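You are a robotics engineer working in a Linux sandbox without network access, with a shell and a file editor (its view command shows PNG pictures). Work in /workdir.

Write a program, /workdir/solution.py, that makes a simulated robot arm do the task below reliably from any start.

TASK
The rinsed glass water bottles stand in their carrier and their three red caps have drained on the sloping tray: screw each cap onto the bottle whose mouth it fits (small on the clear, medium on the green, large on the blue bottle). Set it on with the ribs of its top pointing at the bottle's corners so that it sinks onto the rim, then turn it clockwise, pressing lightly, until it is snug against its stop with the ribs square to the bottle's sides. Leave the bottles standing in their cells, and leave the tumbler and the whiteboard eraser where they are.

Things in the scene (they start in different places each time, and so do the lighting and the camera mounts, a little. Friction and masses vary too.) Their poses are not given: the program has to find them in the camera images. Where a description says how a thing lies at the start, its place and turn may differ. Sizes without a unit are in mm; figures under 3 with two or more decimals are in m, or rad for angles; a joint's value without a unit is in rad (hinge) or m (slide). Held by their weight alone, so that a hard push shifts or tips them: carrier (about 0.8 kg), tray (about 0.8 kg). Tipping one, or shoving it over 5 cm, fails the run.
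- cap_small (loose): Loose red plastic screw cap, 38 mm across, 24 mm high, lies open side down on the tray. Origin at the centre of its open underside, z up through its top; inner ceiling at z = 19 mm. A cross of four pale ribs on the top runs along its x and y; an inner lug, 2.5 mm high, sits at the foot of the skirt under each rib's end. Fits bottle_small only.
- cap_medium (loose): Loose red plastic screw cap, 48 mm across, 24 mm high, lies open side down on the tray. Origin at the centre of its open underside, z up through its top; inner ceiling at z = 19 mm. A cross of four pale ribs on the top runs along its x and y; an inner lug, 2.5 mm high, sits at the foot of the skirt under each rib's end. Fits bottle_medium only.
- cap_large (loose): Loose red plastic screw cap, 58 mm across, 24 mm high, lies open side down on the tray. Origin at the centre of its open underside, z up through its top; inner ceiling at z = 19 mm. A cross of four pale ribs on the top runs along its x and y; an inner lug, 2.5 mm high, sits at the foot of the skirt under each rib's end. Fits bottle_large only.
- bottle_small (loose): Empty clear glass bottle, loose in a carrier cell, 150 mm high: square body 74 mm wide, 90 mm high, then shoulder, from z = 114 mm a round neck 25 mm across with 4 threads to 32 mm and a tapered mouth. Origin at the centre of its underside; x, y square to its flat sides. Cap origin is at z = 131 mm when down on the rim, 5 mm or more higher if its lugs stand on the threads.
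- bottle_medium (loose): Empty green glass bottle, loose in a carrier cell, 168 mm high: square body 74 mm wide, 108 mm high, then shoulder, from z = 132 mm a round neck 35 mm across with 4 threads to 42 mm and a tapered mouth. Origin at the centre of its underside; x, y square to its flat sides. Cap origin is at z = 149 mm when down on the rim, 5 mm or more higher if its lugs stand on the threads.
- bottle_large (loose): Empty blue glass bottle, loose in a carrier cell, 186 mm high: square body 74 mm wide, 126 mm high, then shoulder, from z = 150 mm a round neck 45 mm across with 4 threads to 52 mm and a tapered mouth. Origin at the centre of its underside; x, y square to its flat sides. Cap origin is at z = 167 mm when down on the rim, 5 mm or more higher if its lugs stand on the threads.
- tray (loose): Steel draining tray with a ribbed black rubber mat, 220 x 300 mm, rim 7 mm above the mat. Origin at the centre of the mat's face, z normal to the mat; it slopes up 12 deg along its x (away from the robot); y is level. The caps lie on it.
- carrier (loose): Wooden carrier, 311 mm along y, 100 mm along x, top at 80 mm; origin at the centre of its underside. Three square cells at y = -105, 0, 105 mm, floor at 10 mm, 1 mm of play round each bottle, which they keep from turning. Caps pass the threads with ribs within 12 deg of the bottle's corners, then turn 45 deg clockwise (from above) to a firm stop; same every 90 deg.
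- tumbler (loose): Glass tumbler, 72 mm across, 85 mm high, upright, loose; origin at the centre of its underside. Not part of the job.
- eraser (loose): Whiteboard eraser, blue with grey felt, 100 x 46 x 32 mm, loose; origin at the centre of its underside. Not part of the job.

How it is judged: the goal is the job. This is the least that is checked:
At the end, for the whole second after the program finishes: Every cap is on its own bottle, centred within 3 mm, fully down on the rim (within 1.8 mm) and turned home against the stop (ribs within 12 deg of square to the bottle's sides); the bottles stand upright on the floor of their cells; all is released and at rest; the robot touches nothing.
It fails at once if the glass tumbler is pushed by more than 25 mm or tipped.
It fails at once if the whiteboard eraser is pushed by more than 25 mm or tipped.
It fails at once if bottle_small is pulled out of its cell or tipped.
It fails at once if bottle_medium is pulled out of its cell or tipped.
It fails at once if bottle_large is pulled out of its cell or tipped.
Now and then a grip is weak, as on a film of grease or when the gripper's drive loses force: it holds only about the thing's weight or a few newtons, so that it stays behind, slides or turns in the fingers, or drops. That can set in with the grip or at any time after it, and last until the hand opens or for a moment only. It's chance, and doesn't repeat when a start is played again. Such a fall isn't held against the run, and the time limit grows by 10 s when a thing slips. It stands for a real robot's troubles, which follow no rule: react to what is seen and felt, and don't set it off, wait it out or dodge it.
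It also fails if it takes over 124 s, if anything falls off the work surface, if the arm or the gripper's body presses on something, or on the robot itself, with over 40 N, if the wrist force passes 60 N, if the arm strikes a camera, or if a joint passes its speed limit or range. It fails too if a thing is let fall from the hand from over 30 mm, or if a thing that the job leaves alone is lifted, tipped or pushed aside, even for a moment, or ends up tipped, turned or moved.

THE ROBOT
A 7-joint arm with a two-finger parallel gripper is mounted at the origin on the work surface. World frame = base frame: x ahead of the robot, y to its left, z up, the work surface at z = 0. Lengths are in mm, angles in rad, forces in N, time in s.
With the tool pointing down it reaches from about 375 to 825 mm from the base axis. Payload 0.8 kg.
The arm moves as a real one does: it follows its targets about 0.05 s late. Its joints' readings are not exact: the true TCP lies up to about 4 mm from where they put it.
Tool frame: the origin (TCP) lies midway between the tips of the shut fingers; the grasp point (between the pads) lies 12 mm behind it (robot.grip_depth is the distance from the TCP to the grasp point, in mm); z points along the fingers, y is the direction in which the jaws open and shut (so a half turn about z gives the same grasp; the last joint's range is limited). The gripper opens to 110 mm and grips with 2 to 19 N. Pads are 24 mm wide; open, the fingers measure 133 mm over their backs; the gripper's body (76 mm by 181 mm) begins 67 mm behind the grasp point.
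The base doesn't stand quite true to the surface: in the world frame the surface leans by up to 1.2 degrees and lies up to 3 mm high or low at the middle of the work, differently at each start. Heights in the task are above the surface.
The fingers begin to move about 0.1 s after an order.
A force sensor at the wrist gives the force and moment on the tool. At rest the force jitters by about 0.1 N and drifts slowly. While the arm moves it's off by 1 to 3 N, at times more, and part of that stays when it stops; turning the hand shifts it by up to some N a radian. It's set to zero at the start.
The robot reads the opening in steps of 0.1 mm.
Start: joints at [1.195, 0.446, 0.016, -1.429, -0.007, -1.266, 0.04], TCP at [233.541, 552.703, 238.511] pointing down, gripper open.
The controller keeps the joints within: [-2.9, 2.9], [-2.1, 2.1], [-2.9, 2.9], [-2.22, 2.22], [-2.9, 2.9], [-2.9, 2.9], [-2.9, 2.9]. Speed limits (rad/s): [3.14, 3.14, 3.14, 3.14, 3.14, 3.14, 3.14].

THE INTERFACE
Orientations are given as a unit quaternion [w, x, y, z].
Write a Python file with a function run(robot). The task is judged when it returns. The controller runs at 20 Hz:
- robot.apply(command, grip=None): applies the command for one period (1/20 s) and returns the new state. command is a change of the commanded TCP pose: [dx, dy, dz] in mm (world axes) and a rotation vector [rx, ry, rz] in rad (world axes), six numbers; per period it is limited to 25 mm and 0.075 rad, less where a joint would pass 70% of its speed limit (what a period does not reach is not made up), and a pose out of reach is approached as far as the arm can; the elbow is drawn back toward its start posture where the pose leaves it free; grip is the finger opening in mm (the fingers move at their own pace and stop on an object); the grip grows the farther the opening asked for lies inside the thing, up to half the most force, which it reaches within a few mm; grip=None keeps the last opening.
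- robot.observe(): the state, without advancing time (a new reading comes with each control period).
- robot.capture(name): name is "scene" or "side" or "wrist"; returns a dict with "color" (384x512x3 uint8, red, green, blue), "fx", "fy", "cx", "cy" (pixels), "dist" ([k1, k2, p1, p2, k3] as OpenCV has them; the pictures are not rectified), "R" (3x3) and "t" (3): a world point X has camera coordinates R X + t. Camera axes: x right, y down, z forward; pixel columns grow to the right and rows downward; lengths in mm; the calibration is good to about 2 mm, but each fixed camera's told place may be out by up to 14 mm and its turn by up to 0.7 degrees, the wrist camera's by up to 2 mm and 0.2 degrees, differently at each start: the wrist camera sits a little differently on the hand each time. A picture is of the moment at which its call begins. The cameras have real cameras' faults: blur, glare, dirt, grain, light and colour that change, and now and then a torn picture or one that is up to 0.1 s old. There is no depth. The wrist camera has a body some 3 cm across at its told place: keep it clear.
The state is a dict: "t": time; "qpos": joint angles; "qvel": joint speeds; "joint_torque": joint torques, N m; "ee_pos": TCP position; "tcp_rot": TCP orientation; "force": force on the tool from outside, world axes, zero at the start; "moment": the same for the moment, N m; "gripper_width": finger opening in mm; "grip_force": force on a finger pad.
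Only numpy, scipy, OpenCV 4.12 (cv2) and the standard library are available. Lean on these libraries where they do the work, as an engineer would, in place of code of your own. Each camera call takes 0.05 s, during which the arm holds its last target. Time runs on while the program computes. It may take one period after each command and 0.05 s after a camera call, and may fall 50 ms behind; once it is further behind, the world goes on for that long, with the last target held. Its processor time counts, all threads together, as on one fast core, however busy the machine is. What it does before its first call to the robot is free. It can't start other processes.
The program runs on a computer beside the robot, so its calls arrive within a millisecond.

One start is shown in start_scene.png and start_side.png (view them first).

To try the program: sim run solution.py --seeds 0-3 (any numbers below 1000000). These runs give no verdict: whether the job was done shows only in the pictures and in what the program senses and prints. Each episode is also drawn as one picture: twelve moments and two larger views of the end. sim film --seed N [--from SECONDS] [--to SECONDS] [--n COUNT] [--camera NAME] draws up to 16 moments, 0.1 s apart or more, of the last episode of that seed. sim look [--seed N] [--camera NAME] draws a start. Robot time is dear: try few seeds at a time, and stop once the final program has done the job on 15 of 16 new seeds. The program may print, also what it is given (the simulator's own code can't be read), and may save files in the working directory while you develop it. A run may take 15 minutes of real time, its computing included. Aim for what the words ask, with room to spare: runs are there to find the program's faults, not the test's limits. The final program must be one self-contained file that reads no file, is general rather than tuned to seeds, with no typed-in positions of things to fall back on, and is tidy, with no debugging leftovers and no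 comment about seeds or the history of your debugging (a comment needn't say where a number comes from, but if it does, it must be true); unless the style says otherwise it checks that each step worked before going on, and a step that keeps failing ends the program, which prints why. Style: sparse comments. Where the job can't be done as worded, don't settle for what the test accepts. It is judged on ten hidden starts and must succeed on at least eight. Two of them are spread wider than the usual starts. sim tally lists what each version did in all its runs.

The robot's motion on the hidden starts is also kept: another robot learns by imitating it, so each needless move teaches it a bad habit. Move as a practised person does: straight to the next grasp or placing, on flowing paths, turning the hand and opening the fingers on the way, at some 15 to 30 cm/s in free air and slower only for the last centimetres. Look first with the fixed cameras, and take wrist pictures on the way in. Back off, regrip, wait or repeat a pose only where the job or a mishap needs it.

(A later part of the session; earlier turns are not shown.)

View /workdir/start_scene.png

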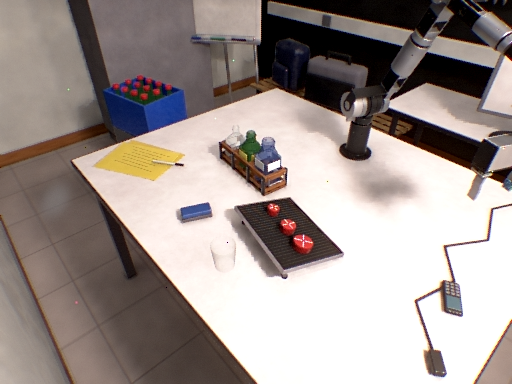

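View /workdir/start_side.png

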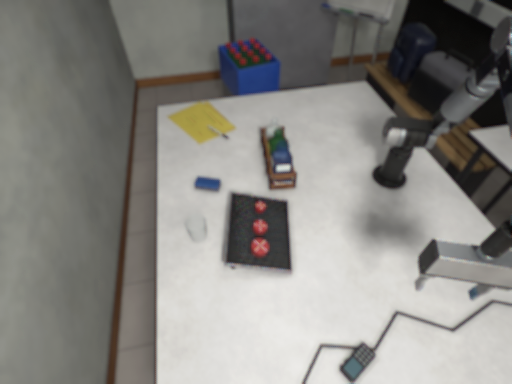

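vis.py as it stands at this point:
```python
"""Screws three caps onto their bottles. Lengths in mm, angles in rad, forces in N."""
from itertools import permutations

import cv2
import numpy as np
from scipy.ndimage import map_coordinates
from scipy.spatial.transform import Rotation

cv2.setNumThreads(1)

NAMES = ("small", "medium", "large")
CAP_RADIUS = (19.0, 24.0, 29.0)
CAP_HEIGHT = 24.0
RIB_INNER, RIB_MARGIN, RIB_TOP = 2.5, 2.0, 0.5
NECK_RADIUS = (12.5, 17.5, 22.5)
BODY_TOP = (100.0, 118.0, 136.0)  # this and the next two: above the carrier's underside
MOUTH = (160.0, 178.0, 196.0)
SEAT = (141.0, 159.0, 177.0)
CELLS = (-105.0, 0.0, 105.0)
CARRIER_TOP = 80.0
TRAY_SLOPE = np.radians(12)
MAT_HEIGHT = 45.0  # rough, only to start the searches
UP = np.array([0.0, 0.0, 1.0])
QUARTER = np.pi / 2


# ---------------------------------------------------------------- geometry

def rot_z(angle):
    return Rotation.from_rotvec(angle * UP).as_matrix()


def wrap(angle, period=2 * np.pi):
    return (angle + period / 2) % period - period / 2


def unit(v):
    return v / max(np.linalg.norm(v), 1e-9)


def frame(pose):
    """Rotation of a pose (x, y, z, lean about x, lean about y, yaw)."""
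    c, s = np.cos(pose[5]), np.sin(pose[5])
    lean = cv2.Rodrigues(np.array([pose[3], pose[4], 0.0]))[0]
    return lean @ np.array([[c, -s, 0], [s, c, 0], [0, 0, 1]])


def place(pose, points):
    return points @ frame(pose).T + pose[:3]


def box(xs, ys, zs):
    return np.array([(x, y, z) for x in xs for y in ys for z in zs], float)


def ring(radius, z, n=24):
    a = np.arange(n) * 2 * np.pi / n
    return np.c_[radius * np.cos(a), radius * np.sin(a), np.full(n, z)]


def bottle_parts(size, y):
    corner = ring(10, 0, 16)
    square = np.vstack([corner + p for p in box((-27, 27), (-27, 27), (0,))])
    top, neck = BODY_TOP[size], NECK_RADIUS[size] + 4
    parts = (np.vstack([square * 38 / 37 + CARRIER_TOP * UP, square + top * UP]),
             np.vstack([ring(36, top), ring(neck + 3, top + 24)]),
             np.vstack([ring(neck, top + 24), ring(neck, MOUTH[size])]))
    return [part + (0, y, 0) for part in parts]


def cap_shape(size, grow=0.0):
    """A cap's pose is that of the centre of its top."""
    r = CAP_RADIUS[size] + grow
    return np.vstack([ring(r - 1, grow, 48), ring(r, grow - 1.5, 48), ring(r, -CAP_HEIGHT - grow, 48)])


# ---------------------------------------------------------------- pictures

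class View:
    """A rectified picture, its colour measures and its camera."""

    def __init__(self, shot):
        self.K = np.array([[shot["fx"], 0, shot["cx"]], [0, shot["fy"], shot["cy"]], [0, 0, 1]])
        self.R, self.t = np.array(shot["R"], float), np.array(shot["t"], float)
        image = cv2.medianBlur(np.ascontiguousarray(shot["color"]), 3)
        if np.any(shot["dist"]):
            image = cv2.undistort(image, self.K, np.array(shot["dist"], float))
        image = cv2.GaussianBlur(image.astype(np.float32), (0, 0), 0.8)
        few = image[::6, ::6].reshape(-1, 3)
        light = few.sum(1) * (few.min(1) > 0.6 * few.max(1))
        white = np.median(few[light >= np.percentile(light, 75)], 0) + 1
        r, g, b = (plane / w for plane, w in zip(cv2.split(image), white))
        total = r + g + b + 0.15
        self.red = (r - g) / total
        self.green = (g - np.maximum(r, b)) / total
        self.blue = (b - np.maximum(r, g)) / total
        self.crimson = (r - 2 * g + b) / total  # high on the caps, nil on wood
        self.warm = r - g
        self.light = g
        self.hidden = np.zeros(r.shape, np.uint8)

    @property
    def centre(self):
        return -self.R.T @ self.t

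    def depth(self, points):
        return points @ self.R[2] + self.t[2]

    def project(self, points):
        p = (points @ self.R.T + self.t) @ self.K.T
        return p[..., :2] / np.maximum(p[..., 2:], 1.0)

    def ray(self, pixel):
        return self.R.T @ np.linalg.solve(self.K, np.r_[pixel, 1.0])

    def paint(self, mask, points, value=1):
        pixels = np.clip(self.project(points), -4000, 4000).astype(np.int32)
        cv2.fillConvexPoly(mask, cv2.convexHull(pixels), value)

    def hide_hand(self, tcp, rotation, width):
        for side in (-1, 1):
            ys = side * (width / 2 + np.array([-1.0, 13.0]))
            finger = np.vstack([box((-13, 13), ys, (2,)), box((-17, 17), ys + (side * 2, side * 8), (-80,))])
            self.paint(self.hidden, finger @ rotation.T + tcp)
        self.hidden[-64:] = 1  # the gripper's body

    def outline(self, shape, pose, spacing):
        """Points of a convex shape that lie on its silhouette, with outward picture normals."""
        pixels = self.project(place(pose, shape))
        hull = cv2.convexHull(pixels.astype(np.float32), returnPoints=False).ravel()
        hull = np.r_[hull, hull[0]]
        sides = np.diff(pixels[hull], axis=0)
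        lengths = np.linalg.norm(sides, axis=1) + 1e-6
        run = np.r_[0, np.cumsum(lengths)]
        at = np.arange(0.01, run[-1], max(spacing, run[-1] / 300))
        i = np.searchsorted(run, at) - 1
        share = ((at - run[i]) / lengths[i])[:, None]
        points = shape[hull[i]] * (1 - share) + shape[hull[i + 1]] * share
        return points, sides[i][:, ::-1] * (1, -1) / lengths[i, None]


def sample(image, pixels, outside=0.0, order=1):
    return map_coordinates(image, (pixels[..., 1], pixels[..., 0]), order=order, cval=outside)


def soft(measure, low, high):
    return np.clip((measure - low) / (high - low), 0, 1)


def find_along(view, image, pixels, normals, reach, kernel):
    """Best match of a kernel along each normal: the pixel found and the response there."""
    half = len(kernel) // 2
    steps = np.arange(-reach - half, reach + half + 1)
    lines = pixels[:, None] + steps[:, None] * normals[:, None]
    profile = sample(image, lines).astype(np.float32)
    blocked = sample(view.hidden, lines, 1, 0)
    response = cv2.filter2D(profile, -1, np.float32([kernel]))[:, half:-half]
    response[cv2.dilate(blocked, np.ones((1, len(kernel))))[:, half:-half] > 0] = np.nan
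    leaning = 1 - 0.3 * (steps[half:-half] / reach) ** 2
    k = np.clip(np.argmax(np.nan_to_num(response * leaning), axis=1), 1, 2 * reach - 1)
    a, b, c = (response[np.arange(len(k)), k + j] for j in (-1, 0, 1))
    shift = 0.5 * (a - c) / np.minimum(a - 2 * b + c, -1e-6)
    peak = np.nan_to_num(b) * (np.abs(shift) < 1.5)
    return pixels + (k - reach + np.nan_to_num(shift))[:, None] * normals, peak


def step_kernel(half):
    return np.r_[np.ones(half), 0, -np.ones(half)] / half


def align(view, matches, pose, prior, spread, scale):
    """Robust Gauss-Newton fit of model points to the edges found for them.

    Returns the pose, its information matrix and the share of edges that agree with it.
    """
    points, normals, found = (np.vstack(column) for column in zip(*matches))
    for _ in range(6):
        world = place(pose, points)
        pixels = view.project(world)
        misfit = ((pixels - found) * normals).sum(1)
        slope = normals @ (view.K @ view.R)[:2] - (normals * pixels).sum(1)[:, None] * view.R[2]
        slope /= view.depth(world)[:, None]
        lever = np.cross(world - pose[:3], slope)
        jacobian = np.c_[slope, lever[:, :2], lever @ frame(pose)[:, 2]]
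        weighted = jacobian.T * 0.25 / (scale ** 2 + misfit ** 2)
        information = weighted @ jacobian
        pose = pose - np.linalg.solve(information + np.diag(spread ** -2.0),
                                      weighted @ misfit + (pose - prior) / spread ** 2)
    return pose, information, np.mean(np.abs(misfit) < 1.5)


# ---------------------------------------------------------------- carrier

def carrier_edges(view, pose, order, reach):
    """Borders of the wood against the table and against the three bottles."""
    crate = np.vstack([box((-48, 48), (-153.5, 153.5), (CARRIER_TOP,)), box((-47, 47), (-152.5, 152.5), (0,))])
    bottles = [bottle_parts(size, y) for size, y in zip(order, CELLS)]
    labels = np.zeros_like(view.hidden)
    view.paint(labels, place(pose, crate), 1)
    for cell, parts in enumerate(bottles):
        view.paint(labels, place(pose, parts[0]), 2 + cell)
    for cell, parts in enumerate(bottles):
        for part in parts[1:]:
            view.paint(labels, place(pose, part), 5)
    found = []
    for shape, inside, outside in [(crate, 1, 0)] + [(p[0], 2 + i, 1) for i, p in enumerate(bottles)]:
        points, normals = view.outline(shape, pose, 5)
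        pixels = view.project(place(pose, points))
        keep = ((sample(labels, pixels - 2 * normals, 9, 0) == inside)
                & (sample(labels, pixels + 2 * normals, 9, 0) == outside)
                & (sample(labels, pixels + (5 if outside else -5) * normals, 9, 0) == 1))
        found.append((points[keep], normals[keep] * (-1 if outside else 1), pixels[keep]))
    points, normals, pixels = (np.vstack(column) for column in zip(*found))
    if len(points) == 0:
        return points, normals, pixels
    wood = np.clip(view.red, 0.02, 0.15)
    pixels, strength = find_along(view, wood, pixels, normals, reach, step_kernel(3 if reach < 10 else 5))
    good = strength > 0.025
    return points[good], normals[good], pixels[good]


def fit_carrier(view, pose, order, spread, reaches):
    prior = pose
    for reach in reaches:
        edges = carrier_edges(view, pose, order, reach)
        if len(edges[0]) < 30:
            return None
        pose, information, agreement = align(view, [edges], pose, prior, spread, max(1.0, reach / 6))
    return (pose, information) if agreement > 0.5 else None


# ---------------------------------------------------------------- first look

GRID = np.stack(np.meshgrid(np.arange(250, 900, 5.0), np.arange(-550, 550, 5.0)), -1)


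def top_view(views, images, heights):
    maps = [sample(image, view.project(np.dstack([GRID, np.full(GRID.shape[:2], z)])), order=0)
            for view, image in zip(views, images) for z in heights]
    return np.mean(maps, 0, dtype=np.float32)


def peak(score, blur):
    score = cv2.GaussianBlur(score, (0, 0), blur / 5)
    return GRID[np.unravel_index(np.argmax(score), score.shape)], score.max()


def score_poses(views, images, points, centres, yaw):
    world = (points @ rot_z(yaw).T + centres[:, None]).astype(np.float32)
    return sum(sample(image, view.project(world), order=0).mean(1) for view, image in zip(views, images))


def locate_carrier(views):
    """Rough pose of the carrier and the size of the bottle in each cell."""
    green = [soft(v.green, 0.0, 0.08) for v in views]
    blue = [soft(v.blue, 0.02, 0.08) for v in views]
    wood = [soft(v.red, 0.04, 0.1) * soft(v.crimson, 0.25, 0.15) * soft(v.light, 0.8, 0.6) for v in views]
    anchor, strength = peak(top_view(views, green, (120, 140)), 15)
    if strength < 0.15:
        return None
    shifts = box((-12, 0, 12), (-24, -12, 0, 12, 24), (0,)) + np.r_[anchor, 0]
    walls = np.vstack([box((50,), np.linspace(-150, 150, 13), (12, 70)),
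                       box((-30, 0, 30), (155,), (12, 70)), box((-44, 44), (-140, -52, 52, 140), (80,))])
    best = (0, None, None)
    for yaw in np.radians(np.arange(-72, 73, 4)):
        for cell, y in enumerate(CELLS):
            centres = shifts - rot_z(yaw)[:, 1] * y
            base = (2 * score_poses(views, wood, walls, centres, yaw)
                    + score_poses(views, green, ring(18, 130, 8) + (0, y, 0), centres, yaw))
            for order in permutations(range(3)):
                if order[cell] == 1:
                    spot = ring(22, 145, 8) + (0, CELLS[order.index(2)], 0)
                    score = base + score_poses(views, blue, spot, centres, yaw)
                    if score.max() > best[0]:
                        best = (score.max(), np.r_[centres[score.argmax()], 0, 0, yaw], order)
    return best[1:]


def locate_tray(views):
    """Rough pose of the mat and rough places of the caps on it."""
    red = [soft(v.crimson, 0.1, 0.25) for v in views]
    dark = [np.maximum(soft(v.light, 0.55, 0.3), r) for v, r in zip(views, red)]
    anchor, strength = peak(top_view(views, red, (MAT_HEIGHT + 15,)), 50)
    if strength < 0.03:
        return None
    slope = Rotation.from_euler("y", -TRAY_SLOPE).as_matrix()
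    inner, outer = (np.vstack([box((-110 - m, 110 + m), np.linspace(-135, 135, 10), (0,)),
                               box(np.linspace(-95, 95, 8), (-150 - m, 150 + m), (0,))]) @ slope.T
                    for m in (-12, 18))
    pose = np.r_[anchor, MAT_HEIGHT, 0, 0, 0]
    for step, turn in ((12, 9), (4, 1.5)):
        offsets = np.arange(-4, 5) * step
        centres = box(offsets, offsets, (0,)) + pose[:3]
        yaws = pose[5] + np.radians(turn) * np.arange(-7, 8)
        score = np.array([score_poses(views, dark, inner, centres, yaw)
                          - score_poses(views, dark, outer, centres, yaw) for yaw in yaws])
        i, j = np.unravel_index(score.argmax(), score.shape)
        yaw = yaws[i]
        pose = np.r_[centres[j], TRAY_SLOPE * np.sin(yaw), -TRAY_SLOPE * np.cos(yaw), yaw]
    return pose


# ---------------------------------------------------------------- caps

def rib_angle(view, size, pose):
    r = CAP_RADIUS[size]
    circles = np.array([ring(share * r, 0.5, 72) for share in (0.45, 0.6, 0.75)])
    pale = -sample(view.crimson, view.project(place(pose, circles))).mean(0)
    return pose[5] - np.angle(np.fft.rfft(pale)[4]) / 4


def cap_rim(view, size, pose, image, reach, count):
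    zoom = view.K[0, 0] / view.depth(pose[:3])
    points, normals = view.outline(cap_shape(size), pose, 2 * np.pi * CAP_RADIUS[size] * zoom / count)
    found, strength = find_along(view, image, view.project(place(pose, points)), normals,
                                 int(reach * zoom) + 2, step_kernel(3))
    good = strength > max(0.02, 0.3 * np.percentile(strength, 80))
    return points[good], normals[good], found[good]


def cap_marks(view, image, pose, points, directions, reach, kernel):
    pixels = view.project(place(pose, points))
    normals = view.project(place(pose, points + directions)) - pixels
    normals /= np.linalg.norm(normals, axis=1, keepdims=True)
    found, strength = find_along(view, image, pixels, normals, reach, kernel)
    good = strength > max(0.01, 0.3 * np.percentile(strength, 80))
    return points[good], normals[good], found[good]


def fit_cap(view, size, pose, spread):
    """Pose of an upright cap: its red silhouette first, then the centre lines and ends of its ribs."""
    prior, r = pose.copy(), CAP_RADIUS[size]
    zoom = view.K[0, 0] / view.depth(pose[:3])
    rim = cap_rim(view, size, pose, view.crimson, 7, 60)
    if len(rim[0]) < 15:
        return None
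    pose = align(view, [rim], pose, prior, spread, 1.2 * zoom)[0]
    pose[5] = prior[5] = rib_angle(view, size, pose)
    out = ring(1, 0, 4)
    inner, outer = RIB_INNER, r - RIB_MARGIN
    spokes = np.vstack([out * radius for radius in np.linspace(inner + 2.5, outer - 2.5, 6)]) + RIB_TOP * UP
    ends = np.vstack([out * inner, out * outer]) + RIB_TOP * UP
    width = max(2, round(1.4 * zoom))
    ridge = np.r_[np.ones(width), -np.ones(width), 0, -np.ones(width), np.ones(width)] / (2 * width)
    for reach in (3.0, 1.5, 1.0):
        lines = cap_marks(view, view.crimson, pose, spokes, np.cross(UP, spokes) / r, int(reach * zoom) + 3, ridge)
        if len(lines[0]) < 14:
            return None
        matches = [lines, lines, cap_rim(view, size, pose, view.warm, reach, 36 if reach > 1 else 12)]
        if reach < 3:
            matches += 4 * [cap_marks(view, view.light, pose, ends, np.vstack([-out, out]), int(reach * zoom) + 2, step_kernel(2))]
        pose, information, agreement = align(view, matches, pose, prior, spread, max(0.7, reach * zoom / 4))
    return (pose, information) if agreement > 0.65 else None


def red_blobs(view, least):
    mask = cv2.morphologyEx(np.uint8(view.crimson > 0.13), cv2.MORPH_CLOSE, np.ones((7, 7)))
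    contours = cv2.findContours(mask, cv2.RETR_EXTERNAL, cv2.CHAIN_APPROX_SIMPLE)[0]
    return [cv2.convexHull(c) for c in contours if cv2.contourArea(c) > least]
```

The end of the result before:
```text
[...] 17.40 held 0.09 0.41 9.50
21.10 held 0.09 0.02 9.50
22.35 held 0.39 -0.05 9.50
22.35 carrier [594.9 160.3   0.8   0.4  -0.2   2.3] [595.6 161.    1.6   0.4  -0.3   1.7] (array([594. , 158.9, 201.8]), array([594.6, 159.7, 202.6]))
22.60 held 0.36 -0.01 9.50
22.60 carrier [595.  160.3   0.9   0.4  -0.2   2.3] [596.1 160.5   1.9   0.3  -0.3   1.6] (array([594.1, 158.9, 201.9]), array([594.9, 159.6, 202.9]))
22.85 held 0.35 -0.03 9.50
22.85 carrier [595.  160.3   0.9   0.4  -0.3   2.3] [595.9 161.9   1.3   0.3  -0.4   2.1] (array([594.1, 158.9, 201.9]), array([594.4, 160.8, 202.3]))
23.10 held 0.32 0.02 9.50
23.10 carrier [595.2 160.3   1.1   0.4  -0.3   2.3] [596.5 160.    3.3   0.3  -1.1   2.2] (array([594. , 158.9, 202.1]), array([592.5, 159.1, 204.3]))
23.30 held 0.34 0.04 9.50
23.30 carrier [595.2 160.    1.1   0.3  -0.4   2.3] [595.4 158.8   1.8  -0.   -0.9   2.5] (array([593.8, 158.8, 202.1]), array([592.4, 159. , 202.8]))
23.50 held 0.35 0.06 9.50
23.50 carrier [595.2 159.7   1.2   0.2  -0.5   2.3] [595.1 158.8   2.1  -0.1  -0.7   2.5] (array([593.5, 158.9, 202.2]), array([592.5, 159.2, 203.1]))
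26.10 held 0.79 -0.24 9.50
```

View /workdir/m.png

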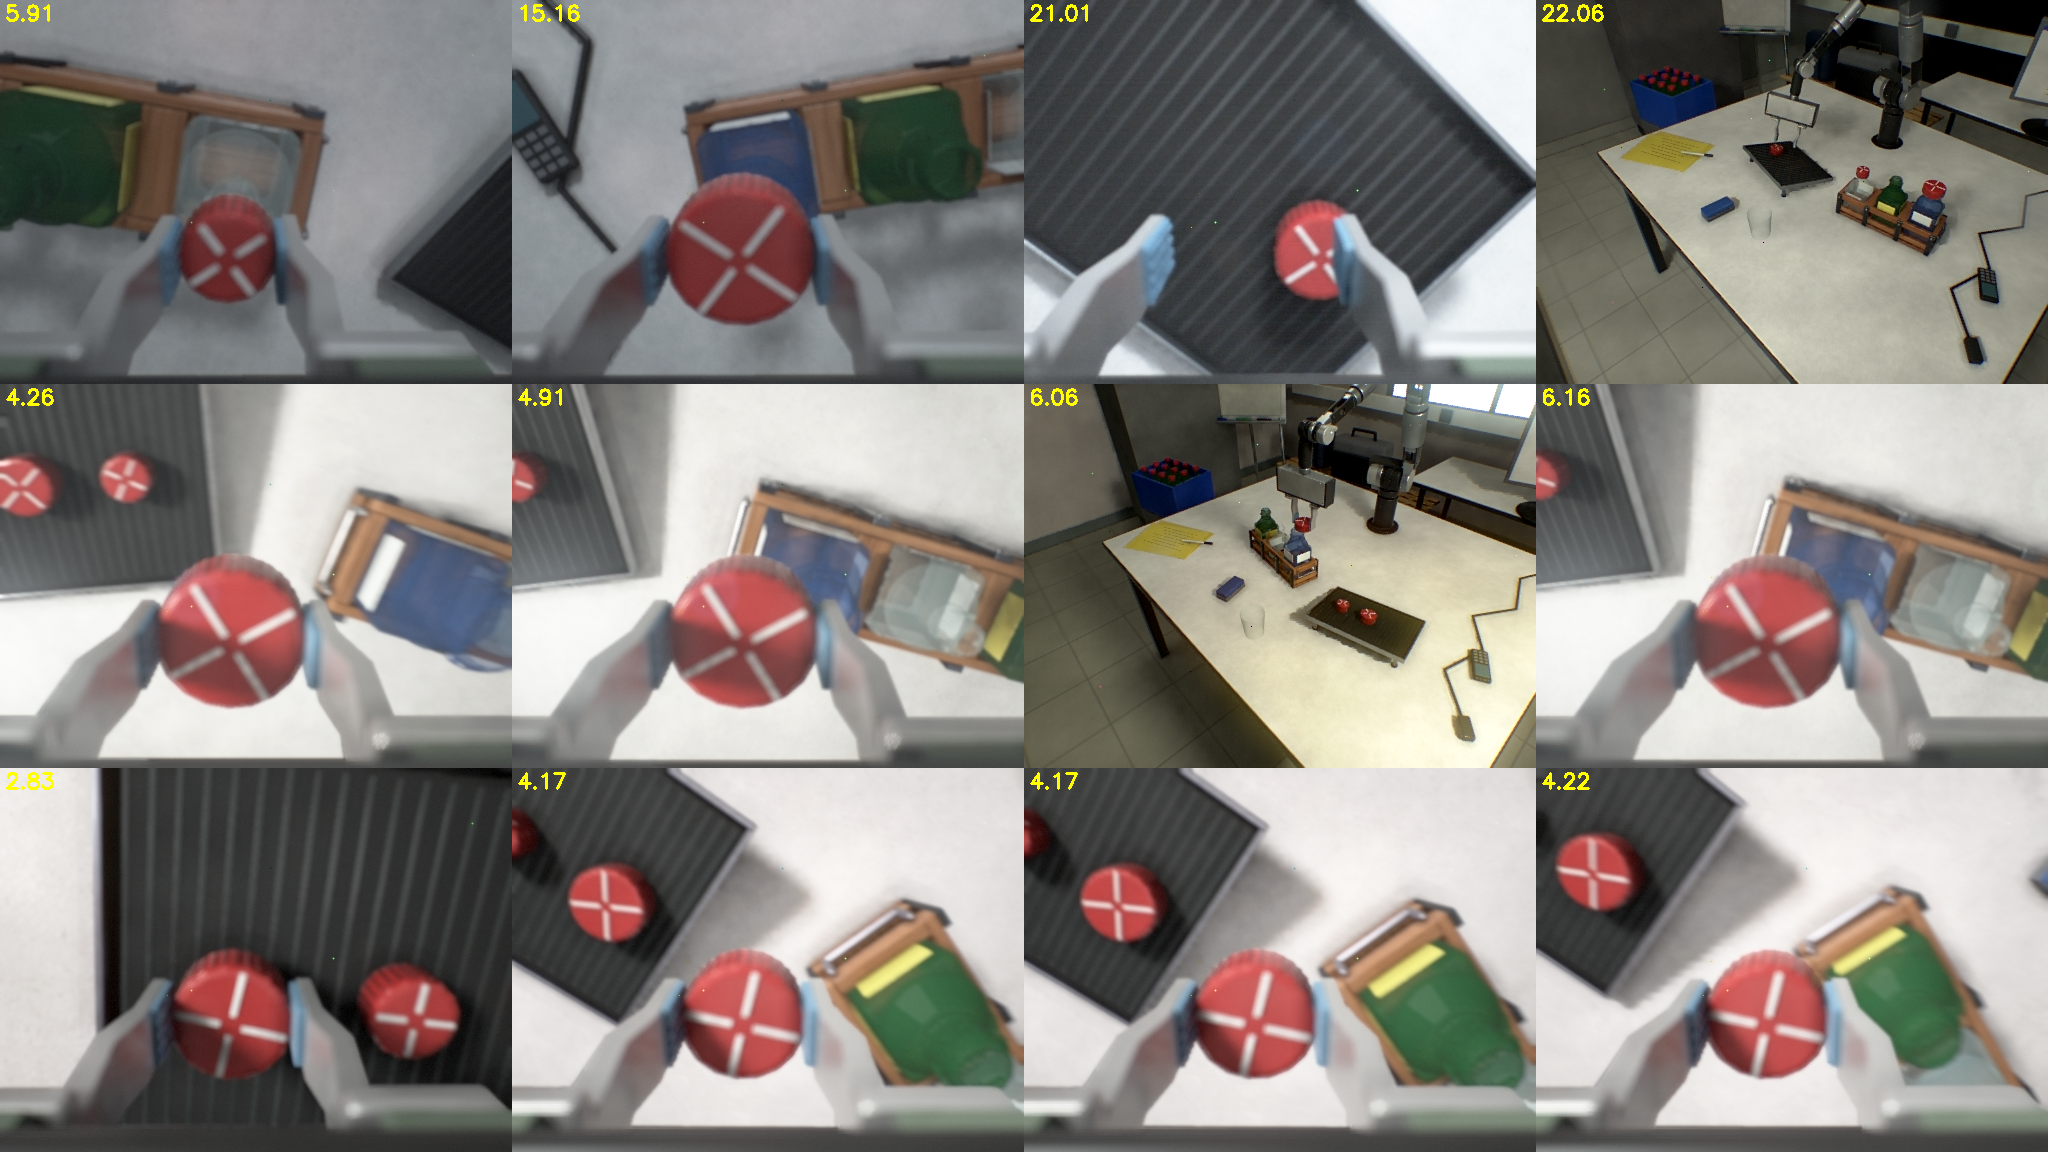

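```bash
cd /workdir; python3 - <<'E'
s=open('vis.py').read()
a=s.index('def carrier_edges(');b=s.index('# ---------------------------------------------------------------- first look')
s=s[:a]+'''def carrier_borders(view, pose, order):
    """Visible borders of the wood: model points, their pixels and normals out of the wood."""
    crate = np.vstack([box((-48, 48), (-153.5, 153.5), (CARRIER_TOP,)), box((-47, 47), (-152.5, 152.5), (0,))])
    bottles = [bottle_parts(size, y) for size, y in zip(order, CELLS)]
    table, wood, necks = 0, 1, 5
    labels = np.full_like(view.hidden, table)
    view.paint(labels, place(pose, crate), wood)
    for cell, parts in enumerate(bottles):
        view.paint(labels, place(pose, parts[0]), 2 + cell)
    for parts in bottles:
        for part in parts[1:]:
            view.paint(labels, place(pose, part), necks)
    borders = []
    for shape, sign, beyond in [(crate, 1, table)] + [(p[0], -1, 2 + cell) for cell, p in enumerate(bottles)]:
        points, normals = view.outline(shape, pose, 5)
        pixels, normals = view.project(place(pose, points)), sign * normals
        keep = np.all([sample(labels, pixels + step * normals, 9, 0) == label
                       for step, label in ((-5, wood), (-2, wood), (2, beyond))], 0)
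        borders.append((points[keep], pixels[keep], normals[keep]))
    return [np.vstack(column) for column in zip(*borders)]


def best_shift(view, wood, pixels, normals, reach):
    """The shift in the picture that lays the most borders on edges of wood."""
    steps = np.arange(-reach, reach + 1, 4)
    shifts = box(steps, steps, (0,))[:, :2]
    image = cv2.blur(wood, (3, 3))
    image[view.hidden > 0] = np.nan
    inner, outer = (sample(image, (pixels + side * normals)[::2] + shifts[:, None], np.nan, 0) for side in (-4, 4))
    return shifts[np.nansum(inner - outer, 1).argmax()]


def fit_carrier(view, pose, order, spread, search):
    """Pose of the carrier, sought up to `search` mm from the given one."""
    prior, wood = pose, np.clip(view.red, 0.02, 0.15)
    for reach in (0, 10, 4) if search else (10, 4):
        points, pixels, normals = carrier_borders(view, pose, order)
        if len(points) < 30:
            return None
        if reach:
            found, strength = find_along(view, wood, pixels, normals, reach, step_kernel(3))
            good = strength > 0.025
            edges = (points[good], normals[good], found[good])
            if good.sum() < 30:
                return None
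        else:
            zoom = view.K[0, 0] / view.depth(pose[:3] + CARRIER_TOP * UP)
            shift = best_shift(view, wood, pixels, normals, int(search * zoom))
            pose = pose + np.r_[(shift / zoom @ view.R[:2])[:2], 0, 0, 0, 0]
            continue
        pose, information, agreement = align(view, [edges], pose, prior, spread, reach / 4)
    return (pose, information) if agreement > 0.5 else None


'''+s[b:]
a=s.index('def cap_marks(');b=s.index('def red_blobs')
s=s[:a]+'''def cap_marks(view, image, pose, points, directions, reach, kernel, share):
    pixels = view.project(place(pose, points))
    normals = view.project(place(pose, points + directions)) - pixels
    zoom = np.linalg.norm(normals, axis=1, keepdims=True)
    found, strength = find_along(view, image, pixels, normals / zoom, int(reach * zoom.max()) + 2, kernel)
    good = strength > max(0.015, share * np.percentile(strength, 80))
    return points[good], (normals / zoom)[good], found[good]


def rib_lines(view, size, pose, reach):
    radii = np.linspace(RIB_INNER + 2.5, CAP_RADIUS[size] - RIB_MARGIN - 2.5, 6)
    points = np.vstack([ring(radius, RIB_TOP, 4) for radius in radii])
    half = max(2, round(1.4 * view.K[0, 0] / view.depth(pose[:3])))
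    ridge = np.r_[np.ones(half), -np.ones(half), 0, -np.ones(half), np.ones(half)] / (2 * half)
    return cap_marks(view, view.crimson, pose, points, np.tile(np.cross(UP, ring(1, 0, 4)), (6, 1)), reach, ridge, 0.3)


def rib_ends(view, size, pose, reach):
    points = np.vstack([ring(RIB_INNER, RIB_TOP, 4), ring(CAP_RADIUS[size] - RIB_MARGIN, RIB_TOP, 4)])
    outward = ring(1, 0, 4)
    return cap_marks(view, view.light, pose, points, np.vstack([-outward, outward]), reach, step_kernel(2), 0.5)


def ribs_lie_at(view, size, pose):
    """Whether the ribs show where a cap of this pose would have them."""
    points, normals, found = rib_lines(view, size, pose, 1.5)
    misfit = np.abs(((view.project(place(pose, points)) - found) * normals).sum(1))
    return (misfit < 1.6).sum() >= 16


def fit_cap(view, size, pose, spread):
    """Pose of an upright cap: its red silhouette first, then the centre lines and ends of its ribs."""
    prior = pose.copy()
    zoom = view.K[0, 0] / view.depth(pose[:3])
    for reach in (9, 4):
        rim = cap_rim(view, size, pose, view.crimson, reach, 60)
        if len(rim[0]) < 15:
            return None
        pose = align(view, [rim], pose, prior, spread, reach * zoom / 4)[0]
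    pose[5] = prior[5] = rib_angle(view, size, pose)
    for reach in (3.5, 1.5, 1.0):
        lines = rib_lines(view, size, pose, reach)
        if len(lines[0]) < 12:
            return None
        matches = [lines, lines, cap_rim(view, size, pose, view.warm, reach, 36 if reach > 1 else 16)]
        if reach < 3:
            matches += 3 * [rib_ends(view, size, pose, reach)]
        pose, information, _ = align(view, matches, pose, prior, spread, max(0.7, reach * zoom / 4))
    return (pose, information) if ribs_lie_at(view, size, pose) else None


'''+s[b:]
open('vis.py','w').write(s)
E
cat > t6.py <<'E'
import pickle,time,sys
exec(open('vis.py').read()+open('ctl.py').read())
np.set_printoptions(precision=1,suppress=True,linewidth=170)
def rotm(s): return Rotation.from_quat(s['tcp_rot'],scalar_first=True).as_matrix()
D=lambda p:np.r_[p[:3],np.degrees(p[3:])]
for k in (1,2,3,4):
  steps,pics=pickle.load(open(f'd/s{k}.pkl','rb'));ref=None
  vs=[View(p[2]) for p in pics[:2]];cp,order=locate_carrier(vs);print(k,D(cp))
  for n,s,c in pics:
    if n!='wrist': continue
    if s['grip_force']<5: ref=None;continue
    t=time.process_time()
    v=View(c);R=rotm(s);v.hide_hand(s['ee_pos'],R,s['gripper_width']);sz=int(round((s['gripper_width']-38)/10));t0=time.process_time()
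    if ref is None:
        p=fit_cap(v,sz,pose_of(s['ee_pos']+R@[0,0,-19],R*(1,-1,-1)),np.array([4,4,3,.004,.004,1]))[0]
        ref=(R.T@(p[:3]-s['ee_pos']),R.T@frame(p))
    p=pose_of(s['ee_pos']+R@ref[0],R@ref[1])
    f=fit_cap(v,sz,p.copy(),np.array([6,6,6,.2,.2,1]));t1=time.process_time()
    ok=ribs_lie_at(v,sz,p)
    v.paint(v.hidden,place(p,cap_shape(sz,3)))
    g=fit_carrier(v,cp,order,np.array((20, 20, 4, 0.008, 0.008, 0.1)),45);t2=time.process_time()
    print('%.2f'%s['t'],sz,ok,ref[0],f and R.T@(f[0][:3]-s['ee_pos']),f and np.degrees(f[0][3:5]-p[3:5]),g and (D(g[0]),np.linalg.eigvalsh(g[1][:2,:2])[0].round(1)),np.array([t0-t,t1-t0,t2-t1])*1e3)
E
python3 t6.py | sed 's/array//;s/np.float64//'
```

```text
1 [428. 293.   0.   0.   0.   8.]
4.11 0 True [ -0.   -0.7 -18.6] [ -0.6  -0.8 -17.6] [-0.4  2. ] None [ 8.1 39.1  4.1]
4.46 0 True [ -0.   -0.7 -18.6] [ -0.7  -0.8 -17.4] [0.  1.7] None [ 8.3 18.9  4.8]
5.26 0 True [ -0.   -0.7 -18.6] [ -2.9  -1.2 -13. ] [ 0.4 -0.2] (([423.2, 301. ,   4.2,   0.2,   0.1,   9.6]), (11.0)) [ 6.4 21.1 40.7]
5.51 0 True [ -0.   -0.7 -18.6] [ -0.6  -0.8 -17.4] [0.5 2.3] (([422.2, 299.1,   7.2,  -0.1,   0.3,  10.5]), (18.1)) [ 9.4 18.9 31.2]
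5.71 0 True [ -0.   -0.7 -18.6] [ -2.2  -1.  -14.3] [0.4 0.7] (([422.5, 299.1,   5.9,  -0.1,   0.1,  10.8]), (23.0)) [ 7.9 15.7 30.9]
5.91 0 True [ -0.   -0.7 -18.6] [ -2.3  -1.  -14. ] [0.6 0.8] (([421.8, 299.2,   3.5,  -0. ,   0.2,  10.7]), (23.8)) [ 6.4 19.3 35.9]
6.11 0 True [ -0.   -0.7 -18.6] [ -2.3  -1.  -14.2] [1.1 1. ] (([421.8, 299.1,   3.7,  -0. ,   0.2,  10.7]), (26.0)) [ 8.8 19.  39.2]
9.26 0 True [ -0.   -0.7 -18.6] [ -2.4  -1.1 -14.2] [1.2 0.3] (([423.2, 298.9,   2.6,  -0.1,   0.1,  10.5]), (28.1)) [ 6.5 12.1 25.7]
12.36 2 True [ -2.2  -1.2 -15.4] [ -2.9  -1.3 -13.9] [1.1 1.5] None [ 5.1 21.7  2.6]
12.71 2 True [ -2.2  -1.2 -15.4] [ -3.   -0.9 -13.8] [0.3 1.5] None [ 5.1 16.9  5.3]
14.21 2 True [ -2.2  -1.2 -15.4] [ -3.2  -0.9 -13.4] [2.6 1.8] (([421.5, 301.4,   4.1,  -0.1,   0.1,  10.4]), (20.1)) [ 7.4 17.3 30.5]
14.46 2 True [ -2.2  -1.2 -15.4] [ -3.2  -0.9 -13.4] [1.6 0.2] (([422. , 301.8,   1.7,   0.1,   0.2,  10.2]), (15.2)) [ 6.2 16.6 38.8]
14.71 2 True [ -2.2  -1.2 -15.4] [ -3.3  -0.9 -13.2] [1.1 0. ] (([422.8, 301.5,   2.9,  -0.2,   0. ,  10.4]), (17.5)) [ 8.8 16.5 31.1]
14.96 2 True [ -2.2  -1.2 -15.4] [ -3.6  -0.9 -12.4] [0.7 0. ] (([423.6, 300.2,   3.8,   0.3,   0. ,  10.7]), (15.2)) [ 6.1 15.6 24.8]
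15.16 2 True [ -2.2  -1.2 -15.4] [ -3.5  -0.9 -12.6] [ 0.1 -0.2] (([424. , 299. ,   4.6,  -0. ,  -0.1,  10.7]), (18.5)) [ 7.4 21.4 29.7]
15.36 2 True [ -2.2  -1.2 -15.4] [ -3.6  -0.9 -12.6] [ 0.3 -0.2] (([423.9, 298.6,   4.8,  -0.1,  -0.1,  10.7]), (21.2)) [ 8.7 18.7 21.3]
17.96 2 True [ -2.2  -1.2 -15.4] [ -2.7  -0.8 -14.5] [ 1.2 -0.3] (([422. , 300.4,   1.1,   0.1,   0.7,  10.1]), (24.0)) [ 6.1 11.3 17.8]
2 [502.6 -73.    0.    0.    0.   -8. ]
2.61 2 True [ -1.1   0.6 -16.6] [ -1.3   0.6 -16.2] [-0.1  0.2] None [ 5.8 26.1  3.1]
2.96 2 True [ -1.1   0.6 -16.6] [ -1.4   0.6 -15.9] [0.2 0. ] None [ 5.  11.1  2.6]
4.26 2 True [ -1.1   0.6 -16.6] [ -1.2   0.6 -16.1] [ 1.2 -0.1] (([ 490.6, -109.6,    1.9,    0. ,   -0. ,   -9.1]), (4.1)) [ 4.8 11.5 15.2]
4.51 2 True [ -1.1   0.6 -16.6] [ -0.9   0.7 -16.9] [-0.6  0.6] (([ 490.4, -110.2,   -2.5,   -0.1,   -0.2,   -9.1]), (7.8)) [ 5.6 10.7 15.7]
4.71 2 True [ -1.1   0.6 -16.6] [ -1.    0.7 -16.7] [0.1 0. ] (([ 490.7, -108.5,   -1.9,    0.1,   -0.4,   -9.4]), (13.5)) [ 4.6 11.5 18.3]
4.91 2 True [ -1.1   0.6 -16.6] [ -1.2   0.6 -16.3] [-0.3  0.2] (([ 490.5, -108. ,   -0.7,    0.2,   -0.2,   -9. ]), (15.4)) [ 4.8 11.1 18.8]
5.11 2 True [ -1.1   0.6 -16.6] [ -1.2   0.7 -16.4] [-0.3  0. ] (([ 490.7, -108.1,   -0.7,    0.2,   -0.2,   -9. ]), (15.6)) [ 5.4 11.4 17.4]
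5.31 2 True [ -1.1   0.6 -16.6] [ -1.1   0.6 -16.4] [-0.2  0.2] (([ 490.8, -108.1,   -0.9,    0.2,   -0.3,   -9. ]), (15.5)) [ 4.8 10.9 16.9]
5.51 2 True [ -1.1   0.6 -16.6] [ -1.1   0.6 -16.4] [-0.3  0.2] (([ 490.6, -108. ,   -0.8,    0.2,   -0.2,   -9. ]), (15.4)) [ 5.  10.9 17.2]
6.16 2 True [ -1.1   0.6 -16.6] [ -1.1   0.7 -16.4] [-0.2  0.2] (([ 490.8, -108.2,   -0.9,    0.2,   -0.3,   -9. ]), (15.4)) [ 5.  12.6 18. ]
3 [588. 158.   0.   0.   0.   0.]
3.80 1 True [ -0.2   0.3 -16.8] [ -0.6   0.3 -16. ] [-0.6  0.1] None [ 5.  23.   2.6]
4.15 1 True [ -0.2   0.3 -16.8] [ -0.4   0.3 -16.5] [-0.   0.1] None [ 4.9 10.9  2.6]
5.30 1 True [ -0.2   0.3 -16.8] [ -1.4   0.3 -14.3] [ 0.2 -1. ] (([595.3, 161.5,   1.2,  -0.1,  -0.6,   1.8]), (18.2)) [ 4.8 11.3 21.4]
5.55 1 True [ -0.2   0.3 -16.8] [ -1.3   0.3 -14.7] [ 0.1 -1. ] (([594.7, 161.8,   0.9,  -0.2,   0.1,   2. ]), (14.9)) [ 5.  11.  19.5]
5.80 1 True [ -0.2   0.3 -16.8] [  0.5   0.6 -18.1] [-2.1 -1.6] (([596.3, 162. ,   4.2,  -0.2,  -0.2,   2.1]), (9.1)) [ 4.8 11.4 17. ]
6.05 1 True [ -0.2   0.3 -16.8] [ -0.5   0.5 -16.2] [ 0.1 -1.9] (([595. , 161. ,   1.8,   0.6,  -0.3,   2.3]), (16.4)) [ 4.9 12.5 17.9]
6.25 1 True [ -0.2   0.3 -16.8] [ -0.2   0.5 -16.8] [-0.7 -1.3] (([594.5, 160.8,   2.1,   0.7,  -0.2,   2.3]), (19.4)) [ 4.8 11.9 19.1]
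6.45 1 True [ -0.2   0.3 -16.8] [ -0.9   0.4 -15.5] [ 0.9 -1.9] (([594. , 160.6,   1.7,   0.7,   0.2,   2.3]), (22.5)) [ 4.7 10.5 25.9]
9.10 1 True [ -0.2   0.3 -16.8] [ -1.1   0.5 -15. ] [ 0.7 -2.1] (([595.6, 160. ,   1.3,   0.1,  -0. ,   2.1]), (20.7)) [ 7.4 12.8 20.5]
12.55 0 True [ -0.2   0.5 -15.6] [ -1.7   0.3 -12.7] [0.4 0.3] None [ 4.9 22.   2.6]
12.90 0 True [ -0.2   0.5 -15.6] [ -2.4   0.2 -11.3] [ 0.8 -1.2] None [ 4.4 10.3  2.6]
13.85 0 True [ -0.2   0.5 -15.6] [ -0.9   0.4 -14.5] [1.9 2.3] (([593.6, 159.5,  -4.1,   0.1,  -0.1,   2.4]), (17.2)) [ 4.4 10.6 18. ]
14.10 0 True [ -0.2   0.5 -15.6] [ -0.4   0.5 -15.2] [0.5 2.8] (([597.2, 159.2,   2.3,  -0.2,  -0.1,   1.2]), (9.7)) [ 4.8 10.8 19.9]
14.30 0 False [ -0.2   0.5 -15.6] [-11.   -1.6 -17.3] [1.3 1.9] (([594.9, 160. ,  -1.3,   0. ,  -0.1,   2.1]), (14.8)) [ 5.  10.8 21.4]
14.35 0 True [ -0.2   0.5 -15.6] [ -2.2   0.3 -11.6] [2.3 0.8] (([594.8, 159.6,  -0.6,  -0. ,  -0. ,   2.1]), (17.8)) [ 4.6 11.1 22.3]
14.55 0 True [ -0.2   0.5 -15.6] [ -2.9   0.2 -10.3] [ 2.4 -0.2] (([594.1, 159.4,  -1.4,   0.1,   0. ,   2.4]), (21.5)) [ 4.8 11.  23.1]
14.75 0 True [ -0.2   0.5 -15.6] [ -3.    0.2 -10. ] [ 2.3 -0.4] (([594. , 159.4,  -1.9,   0.1,   0.1,   2.3]), (23.2)) [ 5.6 11.4 24.5]
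17.35 0 True [ -0.2   0.5 -15.6] [ -1.1   0.4 -13.9] [0.1 1.1] (([594.1, 158. ,   4. ,  -0.2,   0.1,   2.3]), (29.2)) [ 4.7 11.6 24.5]
20.70 2 True [  0.8   0.2 -16.4] [  0.5   0.2 -15.8] [-0.1 -0.4] None [ 4.4 21.5  2.7]
21.05 2 True [  0.8   0.2 -16.4] [  0.6   0.2 -15.9] [-0.  -0.6] None [ 4.7 11.3  2.8]
22.30 2 True [  0.8   0.2 -16.4] [  0.8   0.4 -16.5] [-2.   0.2] (([595.3, 160.4,   0.3,  -0. ,  -0. ,   1.7]), (15.4)) [ 4.6 12.8 19.1]
22.55 2 True [  0.8   0.2 -16.4] [  1.    0.4 -16.9] [-1.3  0.5] (([595.6, 159.8,   1.1,  -0.1,  -0.1,   1.7]), (15.8)) [ 4.6 10.4 18.6]
22.80 2 True [  0.8   0.2 -16.4] [ -0.2   0.2 -14.4] [ 1.3 -1. ] (([594.8, 160.6,   3.2,  -0.2,   0.4,   2. ]), (12.4)) [ 4.3 10.9 20.4]
23.05 2 True [  0.8   0.2 -16.4] [  0.2   0.3 -15.2] [ 2.  -1.1] (([596.4, 159.6,   3.1,   0. ,  -1.1,   2.2]), (19.3)) [ 5.2 12.1 19.8]
23.25 2 True [  0.8   0.2 -16.4] [ -0.    0.3 -14.6] [ 1.8 -1.4] (([592.9, 158.5,   2.4,  -0.3,   0.7,   2.4]), (17.3)) [ 4.9 12.2 19.6]
23.45 2 True [  0.8   0.2 -16.4] [ -0.2   0.2 -14.3] [ 2.2 -1.4] (([592. , 158. ,   1.4,  -0.5,   1. ,   2.3]), (18.8)) [ 4.8 11.9 22.5]
26.05 2 True [  0.8   0.2 -16.4] [ -0.3   0.4 -13.9] [ 0.3 -1.8] (([595.9, 159.2,  -1.7,   0.4,  -1.1,   1.9]), (22.1)) [ 4.8 12.4 26.7]
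4 [528.4 -89.    0.    0.    0.   -8. ]
2.48 1 True [ -0.1   0.5 -16.6] [ -1.3   0.3 -14.1] [0.7 1.4] None [ 6.2 27.4  3.1]
2.83 1 True [ -0.1   0.5 -16.6] [ -1.6   0.3 -13.5] [0.5 0.6] None [ 5.3 12.3  2.8]
4.17 1 False [ -0.1   0.5 -16.6] None None (([ 530.8, -100.1,    0.6,    0. ,   -0.1,  -10.3]), (3.9)) [ 8.1  3.1 15.6]
4.22 1 True [ -0.1   0.5 -16.6] [ -2.7   0.2 -10.9] [0.2 0.2] (([ 530. , -100.7,   -1.5,    0. ,   -0.1,  -10.5]), (7.4)) [ 5.  12.  18.4]
4.88 1 False [ -0.1   0.5 -16.6] [-2.   0.6 -7.5] [-0.4  1.3] (([ 532.9, -101.6,   -2.1,    0. ,   -0.1,   -9.1]), (8.0)) [ 4.7 11.8 20.6]
```

```bash
cd /workdir; python3 - <<'E'
s=open('vis.py').read()
s=s.replace("""    return cap_marks(view, view.light, pose, points, np.vstack([-outward, outward]), reach, step_kernel(2), 0.5)
""","""    points, normals, found = cap_marks(view, view.light, pose, points, np.vstack([-outward, outward]), reach, step_kernel(2))
    clear = sample(view.light, found + 3 * normals) < 0.7 * sample(view.light, found - 3 * normals)
    return points[clear], normals[clear], found[clear]
""").replace("kernel, share):","kernel):").replace("share * np.percentile","0.3 * np.percentile").replace("reach, ridge, 0.3)","reach, ridge)")
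s=s.replace("36 if reach > 1 else 16","36 if reach > 2 else 10").replace("3 * [rib_ends","5 * [rib_ends")
open('vis.py','w').write(s)
E
python3 t6.py | sed 's/array//;s/np.float64//' | cut -c1-75 | paste - - ; python3 - <<'E'
import pickle,numpy as np
from scipy.spatial.transform import Rotation
np.set_printoptions(precision=2,suppress=True)
for k in (1,2,3,4):
    steps,pics=pickle.load(open(f'/workdir/d/s{k}.pkl','rb'))
    W=[(s,c) for n,s,c in pics if n=='wrist']
    C=np.array([Rotation.from_quat(s['tcp_rot'],scalar_first=True).as_matrix().T@(-c['R'].T@c['t']-s['ee_pos']) for s,c in W])
    m=np.median(C,0);print(k,m,len(W),[(round(W[i][0]['t'],2),C[i]-m) for i in np.where(np.linalg.norm(C-m,axis=1)>.5)[0]])
    q=np.array([s['qvel'] for s,_,_ in steps]);i=np.abs(q).max(1).argmax();print(steps[i][0]['t'],q[i])
E
```

```text
1 [428. 293.   0.   0.   0.   8.]	4.11 0 True [  0.1  -0.7 -18.9] [ -0.3  -0.8 -18.1] [-0.5  1.4] None [ 7.4 
4.46 0 True [  0.1  -0.7 -18.9] [ -0.6  -0.9 -17.6] [-0.1  1.8] None [ 8.2 	5.26 0 True [  0.1  -0.7 -18.9] [  0.9  -0.6 -20.5] [-0.8 -0.5] (([423.2, 3
5.51 0 True [  0.1  -0.7 -18.9] [  0.1  -0.7 -18.8] [-0.9  2.2] (([422.2, 2	5.71 0 True [  0.1  -0.7 -18.9] [  0.8  -0.6 -20.1] [-2.2  1.7] (([422.5, 2
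5.91 0 True [  0.1  -0.7 -18.9] [  0.2  -0.6 -19.1] [-1.1  2.4] (([421.8, 2	6.11 0 True [  0.1  -0.7 -18.9] [ -0.1  -0.7 -18.5] [2.  2.1] (([421.8, 299
9.26 0 True [  0.1  -0.7 -18.9] [  0.9  -0.6 -20.6] [-1.8  3.1] (([423.2, 2	12.36 2 True [ -1.7  -1.1 -16.3] [ -2.6  -1.2 -14.5] [1.3 1.4] None [ 6.1 3
12.71 2 True [ -1.7  -1.1 -16.3] [ -2.9  -0.9 -14. ] [0.4 1.5] None [ 8.2 2	14.21 2 True [ -1.7  -1.1 -16.3] [ -2.9  -0.8 -14. ] [1.4 1.1] (([421.5, 30
14.46 2 True [ -1.7  -1.1 -16.3] [ -2.6  -0.8 -14.5] [1.7 0.9] (([422. , 30	14.71 2 True [ -1.7  -1.1 -16.3] [ -2.8  -0.8 -14.2] [2.1 1.1] (([422.8, 30
14.96 2 True [ -1.7  -1.1 -16.3] [ -2.8  -0.8 -14. ] [1.8 0.6] (([423.6, 30	15.16 2 True [ -1.7  -1.1 -16.3] [ -2.5  -0.7 -14.6] [1.5 0.8] (([424. , 29
15.36 2 True [ -1.7  -1.1 -16.3] [ -2.8  -0.8 -14.1] [1.2 0.6] (([423.9, 29	17.96 2 True [ -1.7  -1.1 -16.3] [ -2.5  -0.8 -14.8] [ 1.6 -1.2] (([422. , 
2 [502.6 -73.    0.    0.    0.   -8. ]	2.61 2 True [ -1.    0.6 -16.6] [ -1.    0.6 -16.6] [-0.8 -0.5] None [ 6.9 
2.96 2 True [ -1.    0.6 -16.6] [ -1.    0.6 -16.6] [ 0.4 -0. ] None [ 6.2 	4.26 2 True [ -1.    0.6 -16.6] [ -0.6   0.7 -17.4] [-4.1  0.3] (([ 490.6, 
4.51 2 True [ -1.    0.6 -16.6] [ -0.8   0.7 -17.1] [-2.8  0.4] (([ 490.4, 	4.71 2 True [ -1.    0.6 -16.6] [ -1.    0.7 -16.6] [-2.6  0.4] (([ 490.7, 
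4.91 2 True [ -1.    0.6 -16.6] [ -1.    0.7 -16.7] [-3.5  0.6] (([ 490.5, 	5.11 2 True [ -1.    0.6 -16.6] [ -1.3   0.7 -16.4] [-4.2  0.4] (([ 490.7, 
5.31 2 True [ -1.    0.6 -16.6] [ -1.    0.7 -16.7] [-2.   0.3] (([ 490.8, 	5.51 2 True [ -1.    0.6 -16.6] [ -0.8   0.7 -16.9] [-2.7  0.5] (([ 490.6, 
6.16 2 True [ -1.    0.6 -16.6] [ -1.    0.7 -16.7] [-2.2  0.3] (([ 490.8, 	3 [588. 158.   0.   0.   0.   0.]
3.80 1 True [ -0.2   0.4 -16.7] [ -0.2   0.4 -16.7] [-1.  -0.9] None [ 8.7 	4.15 1 True [ -0.2   0.4 -16.7] [ -0.2   0.4 -16.7] [-0.4 -0.4] None [ 6.5 
5.30 1 True [ -0.2   0.4 -16.7] [  0.3   0.6 -17.8] [-2.8 -1. ] (([595.3, 1	5.55 1 True [ -0.2   0.4 -16.7] [  0.5   0.6 -18.2] [-3.  -1.1] (([594.7, 1
5.80 1 True [ -0.2   0.4 -16.7] [  0.7   0.6 -18.6] [-2.1 -1.8] (([596.3, 1	6.05 1 True [ -0.2   0.4 -16.7] [  0.5   0.6 -18.2] [-1.2 -1.5] (([595. , 1
6.25 1 True [ -0.2   0.4 -16.7] [  0.6   0.6 -18.4] [-2.3 -1.6] (([594.5, 1	6.45 1 True [ -0.2   0.4 -16.7] [  0.6   0.6 -18.5] [-1.3 -0.9] (([594. , 1
9.10 1 True [ -0.2   0.4 -16.7] [ -1.    0.5 -15.2] [ 1. -2.] (([595.6, 160	12.55 0 True [  0.7   0.6 -17.5] [ -1.1   0.3 -13.9] [-0.1  1. ] None [ 5.7
12.90 0 True [  0.7   0.6 -17.5] [ -0.7   0.4 -14.7] [0.4 0.7] None [ 5.7 1	13.85 0 True [  0.7   0.6 -17.5] [  0.5   0.6 -17.1] [0.8 2.7] (([593.6, 15
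14.10 0 True [  0.7   0.6 -17.5] [  0.8   0.6 -17.5] [0.5 2.7] (([597.2, 15	14.30 0 False [  0.7   0.6 -17.5] [-10.4  -1.5 -18.4] [1.8 3.5] (([594.9, 1
14.35 0 True [  0.7   0.6 -17.5] [  0.7   0.6 -17.5] [0.5 3.2] (([594.8, 15	14.55 0 True [  0.7   0.6 -17.5] [  0.7   0.6 -17.5] [-0.2  2.4] (([594.1, 
14.75 0 True [  0.7   0.6 -17.5] [  0.4   0.6 -16.9] [-0.7  2.9] (([594. , 	17.35 0 True [  0.7   0.6 -17.5] [ -0.4   0.5 -15.4] [-0.3  2.1] (([594.1, 
20.70 2 True [  0.6   0.2 -16. ] [  0.6   0.2 -15.9] [-0.8 -0.6] None [ 7.2	21.05 2 True [  0.6   0.2 -16. ] [  0.3   0.2 -15.4] [-0.9 -0.7] None [ 6.6
22.30 2 True [  0.6   0.2 -16. ] [  0.9   0.4 -16.6] [-1.9  0. ] (([595.3, 	22.55 2 True [  0.6   0.2 -16. ] [  0.9   0.4 -16.7] [-2.1  0.1] (([595.6, 
22.80 2 True [  0.6   0.2 -16. ] [  1.1   0.4 -17.1] [-1.9 -0.4] (([594.8, 	23.05 2 True [  0.6   0.2 -16. ] [  1.3   0.4 -17.4] [-1.3 -0.2] (([596.4, 
23.25 2 True [  0.6   0.2 -16. ] [  0.9   0.4 -16.6] [-3.1 -0.3] (([592.9, 	23.45 2 True [  0.6   0.2 -16. ] [  1.    0.4 -16.9] [-2.8 -0.1] (([592. , 
26.05 2 True [  0.6   0.2 -16. ] [  0.9   0.5 -16.6] [ 1.3 -0.6] (([595.9, 	4 [528.4 -89.    0.    0.    0.   -8. ]
2.48 1 True [  0.    0.5 -16.7] [ -1.3   0.3 -14. ] [-0.2  1.8] None [ 5.7 	2.83 1 True [  0.    0.5 -16.7] [ -0.8   0.4 -14.9] [-0.1  1.7] None [ 6.6 
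4.17 1 False [  0.    0.5 -16.7] None None (([ 530.8, -100.1,    0.6,    0.	4.22 1 True [  0.    0.5 -16.7] [ -0.8   0.4 -14.8] [-1.6  2.7] (([ 530. , 
4.88 1 False [  0.    0.5 -16.7] [ -0.5   0.4 -11. ] [-0.8  3.1] (([ 532.9,	
1 [  67.53    9.13 -151.64] 43 [(2.06, array([  8.53, -21.57,  -5.35])), (20.81, array([ 1.9 , -1.71, -2.43]))]
10.9583 [-0.71  0.06 -0.   -0.21  0.23  0.57 -2.13]
2 [  67.53    9.13 -151.64] 16 [(5.11, array([-0.03,  0.06, -0.51]))]
1.1083 [-0.27  0.19 -0.22 -0.14 -0.02  0.65  0.16]
3 [  67.53    9.13 -151.64] 45 [(2.6, array([  6.53, -19.81,  -9.01])), (14.3, array([-9.75, -1.59, -3.21]))]
11.3 [-0.74  0.07 -0.05 -0.38  0.37  0.72 -1.74]
4 [  67.53    9.13 -151.64] 11 [(1.62, array([-0.84, -1.96, -6.72])), (4.17, array([  7.11, -16.92,   4.96]))]
4.175 [-0.67  0.11  0.04  0.37 -0.01 -0.47 -1.22]
```

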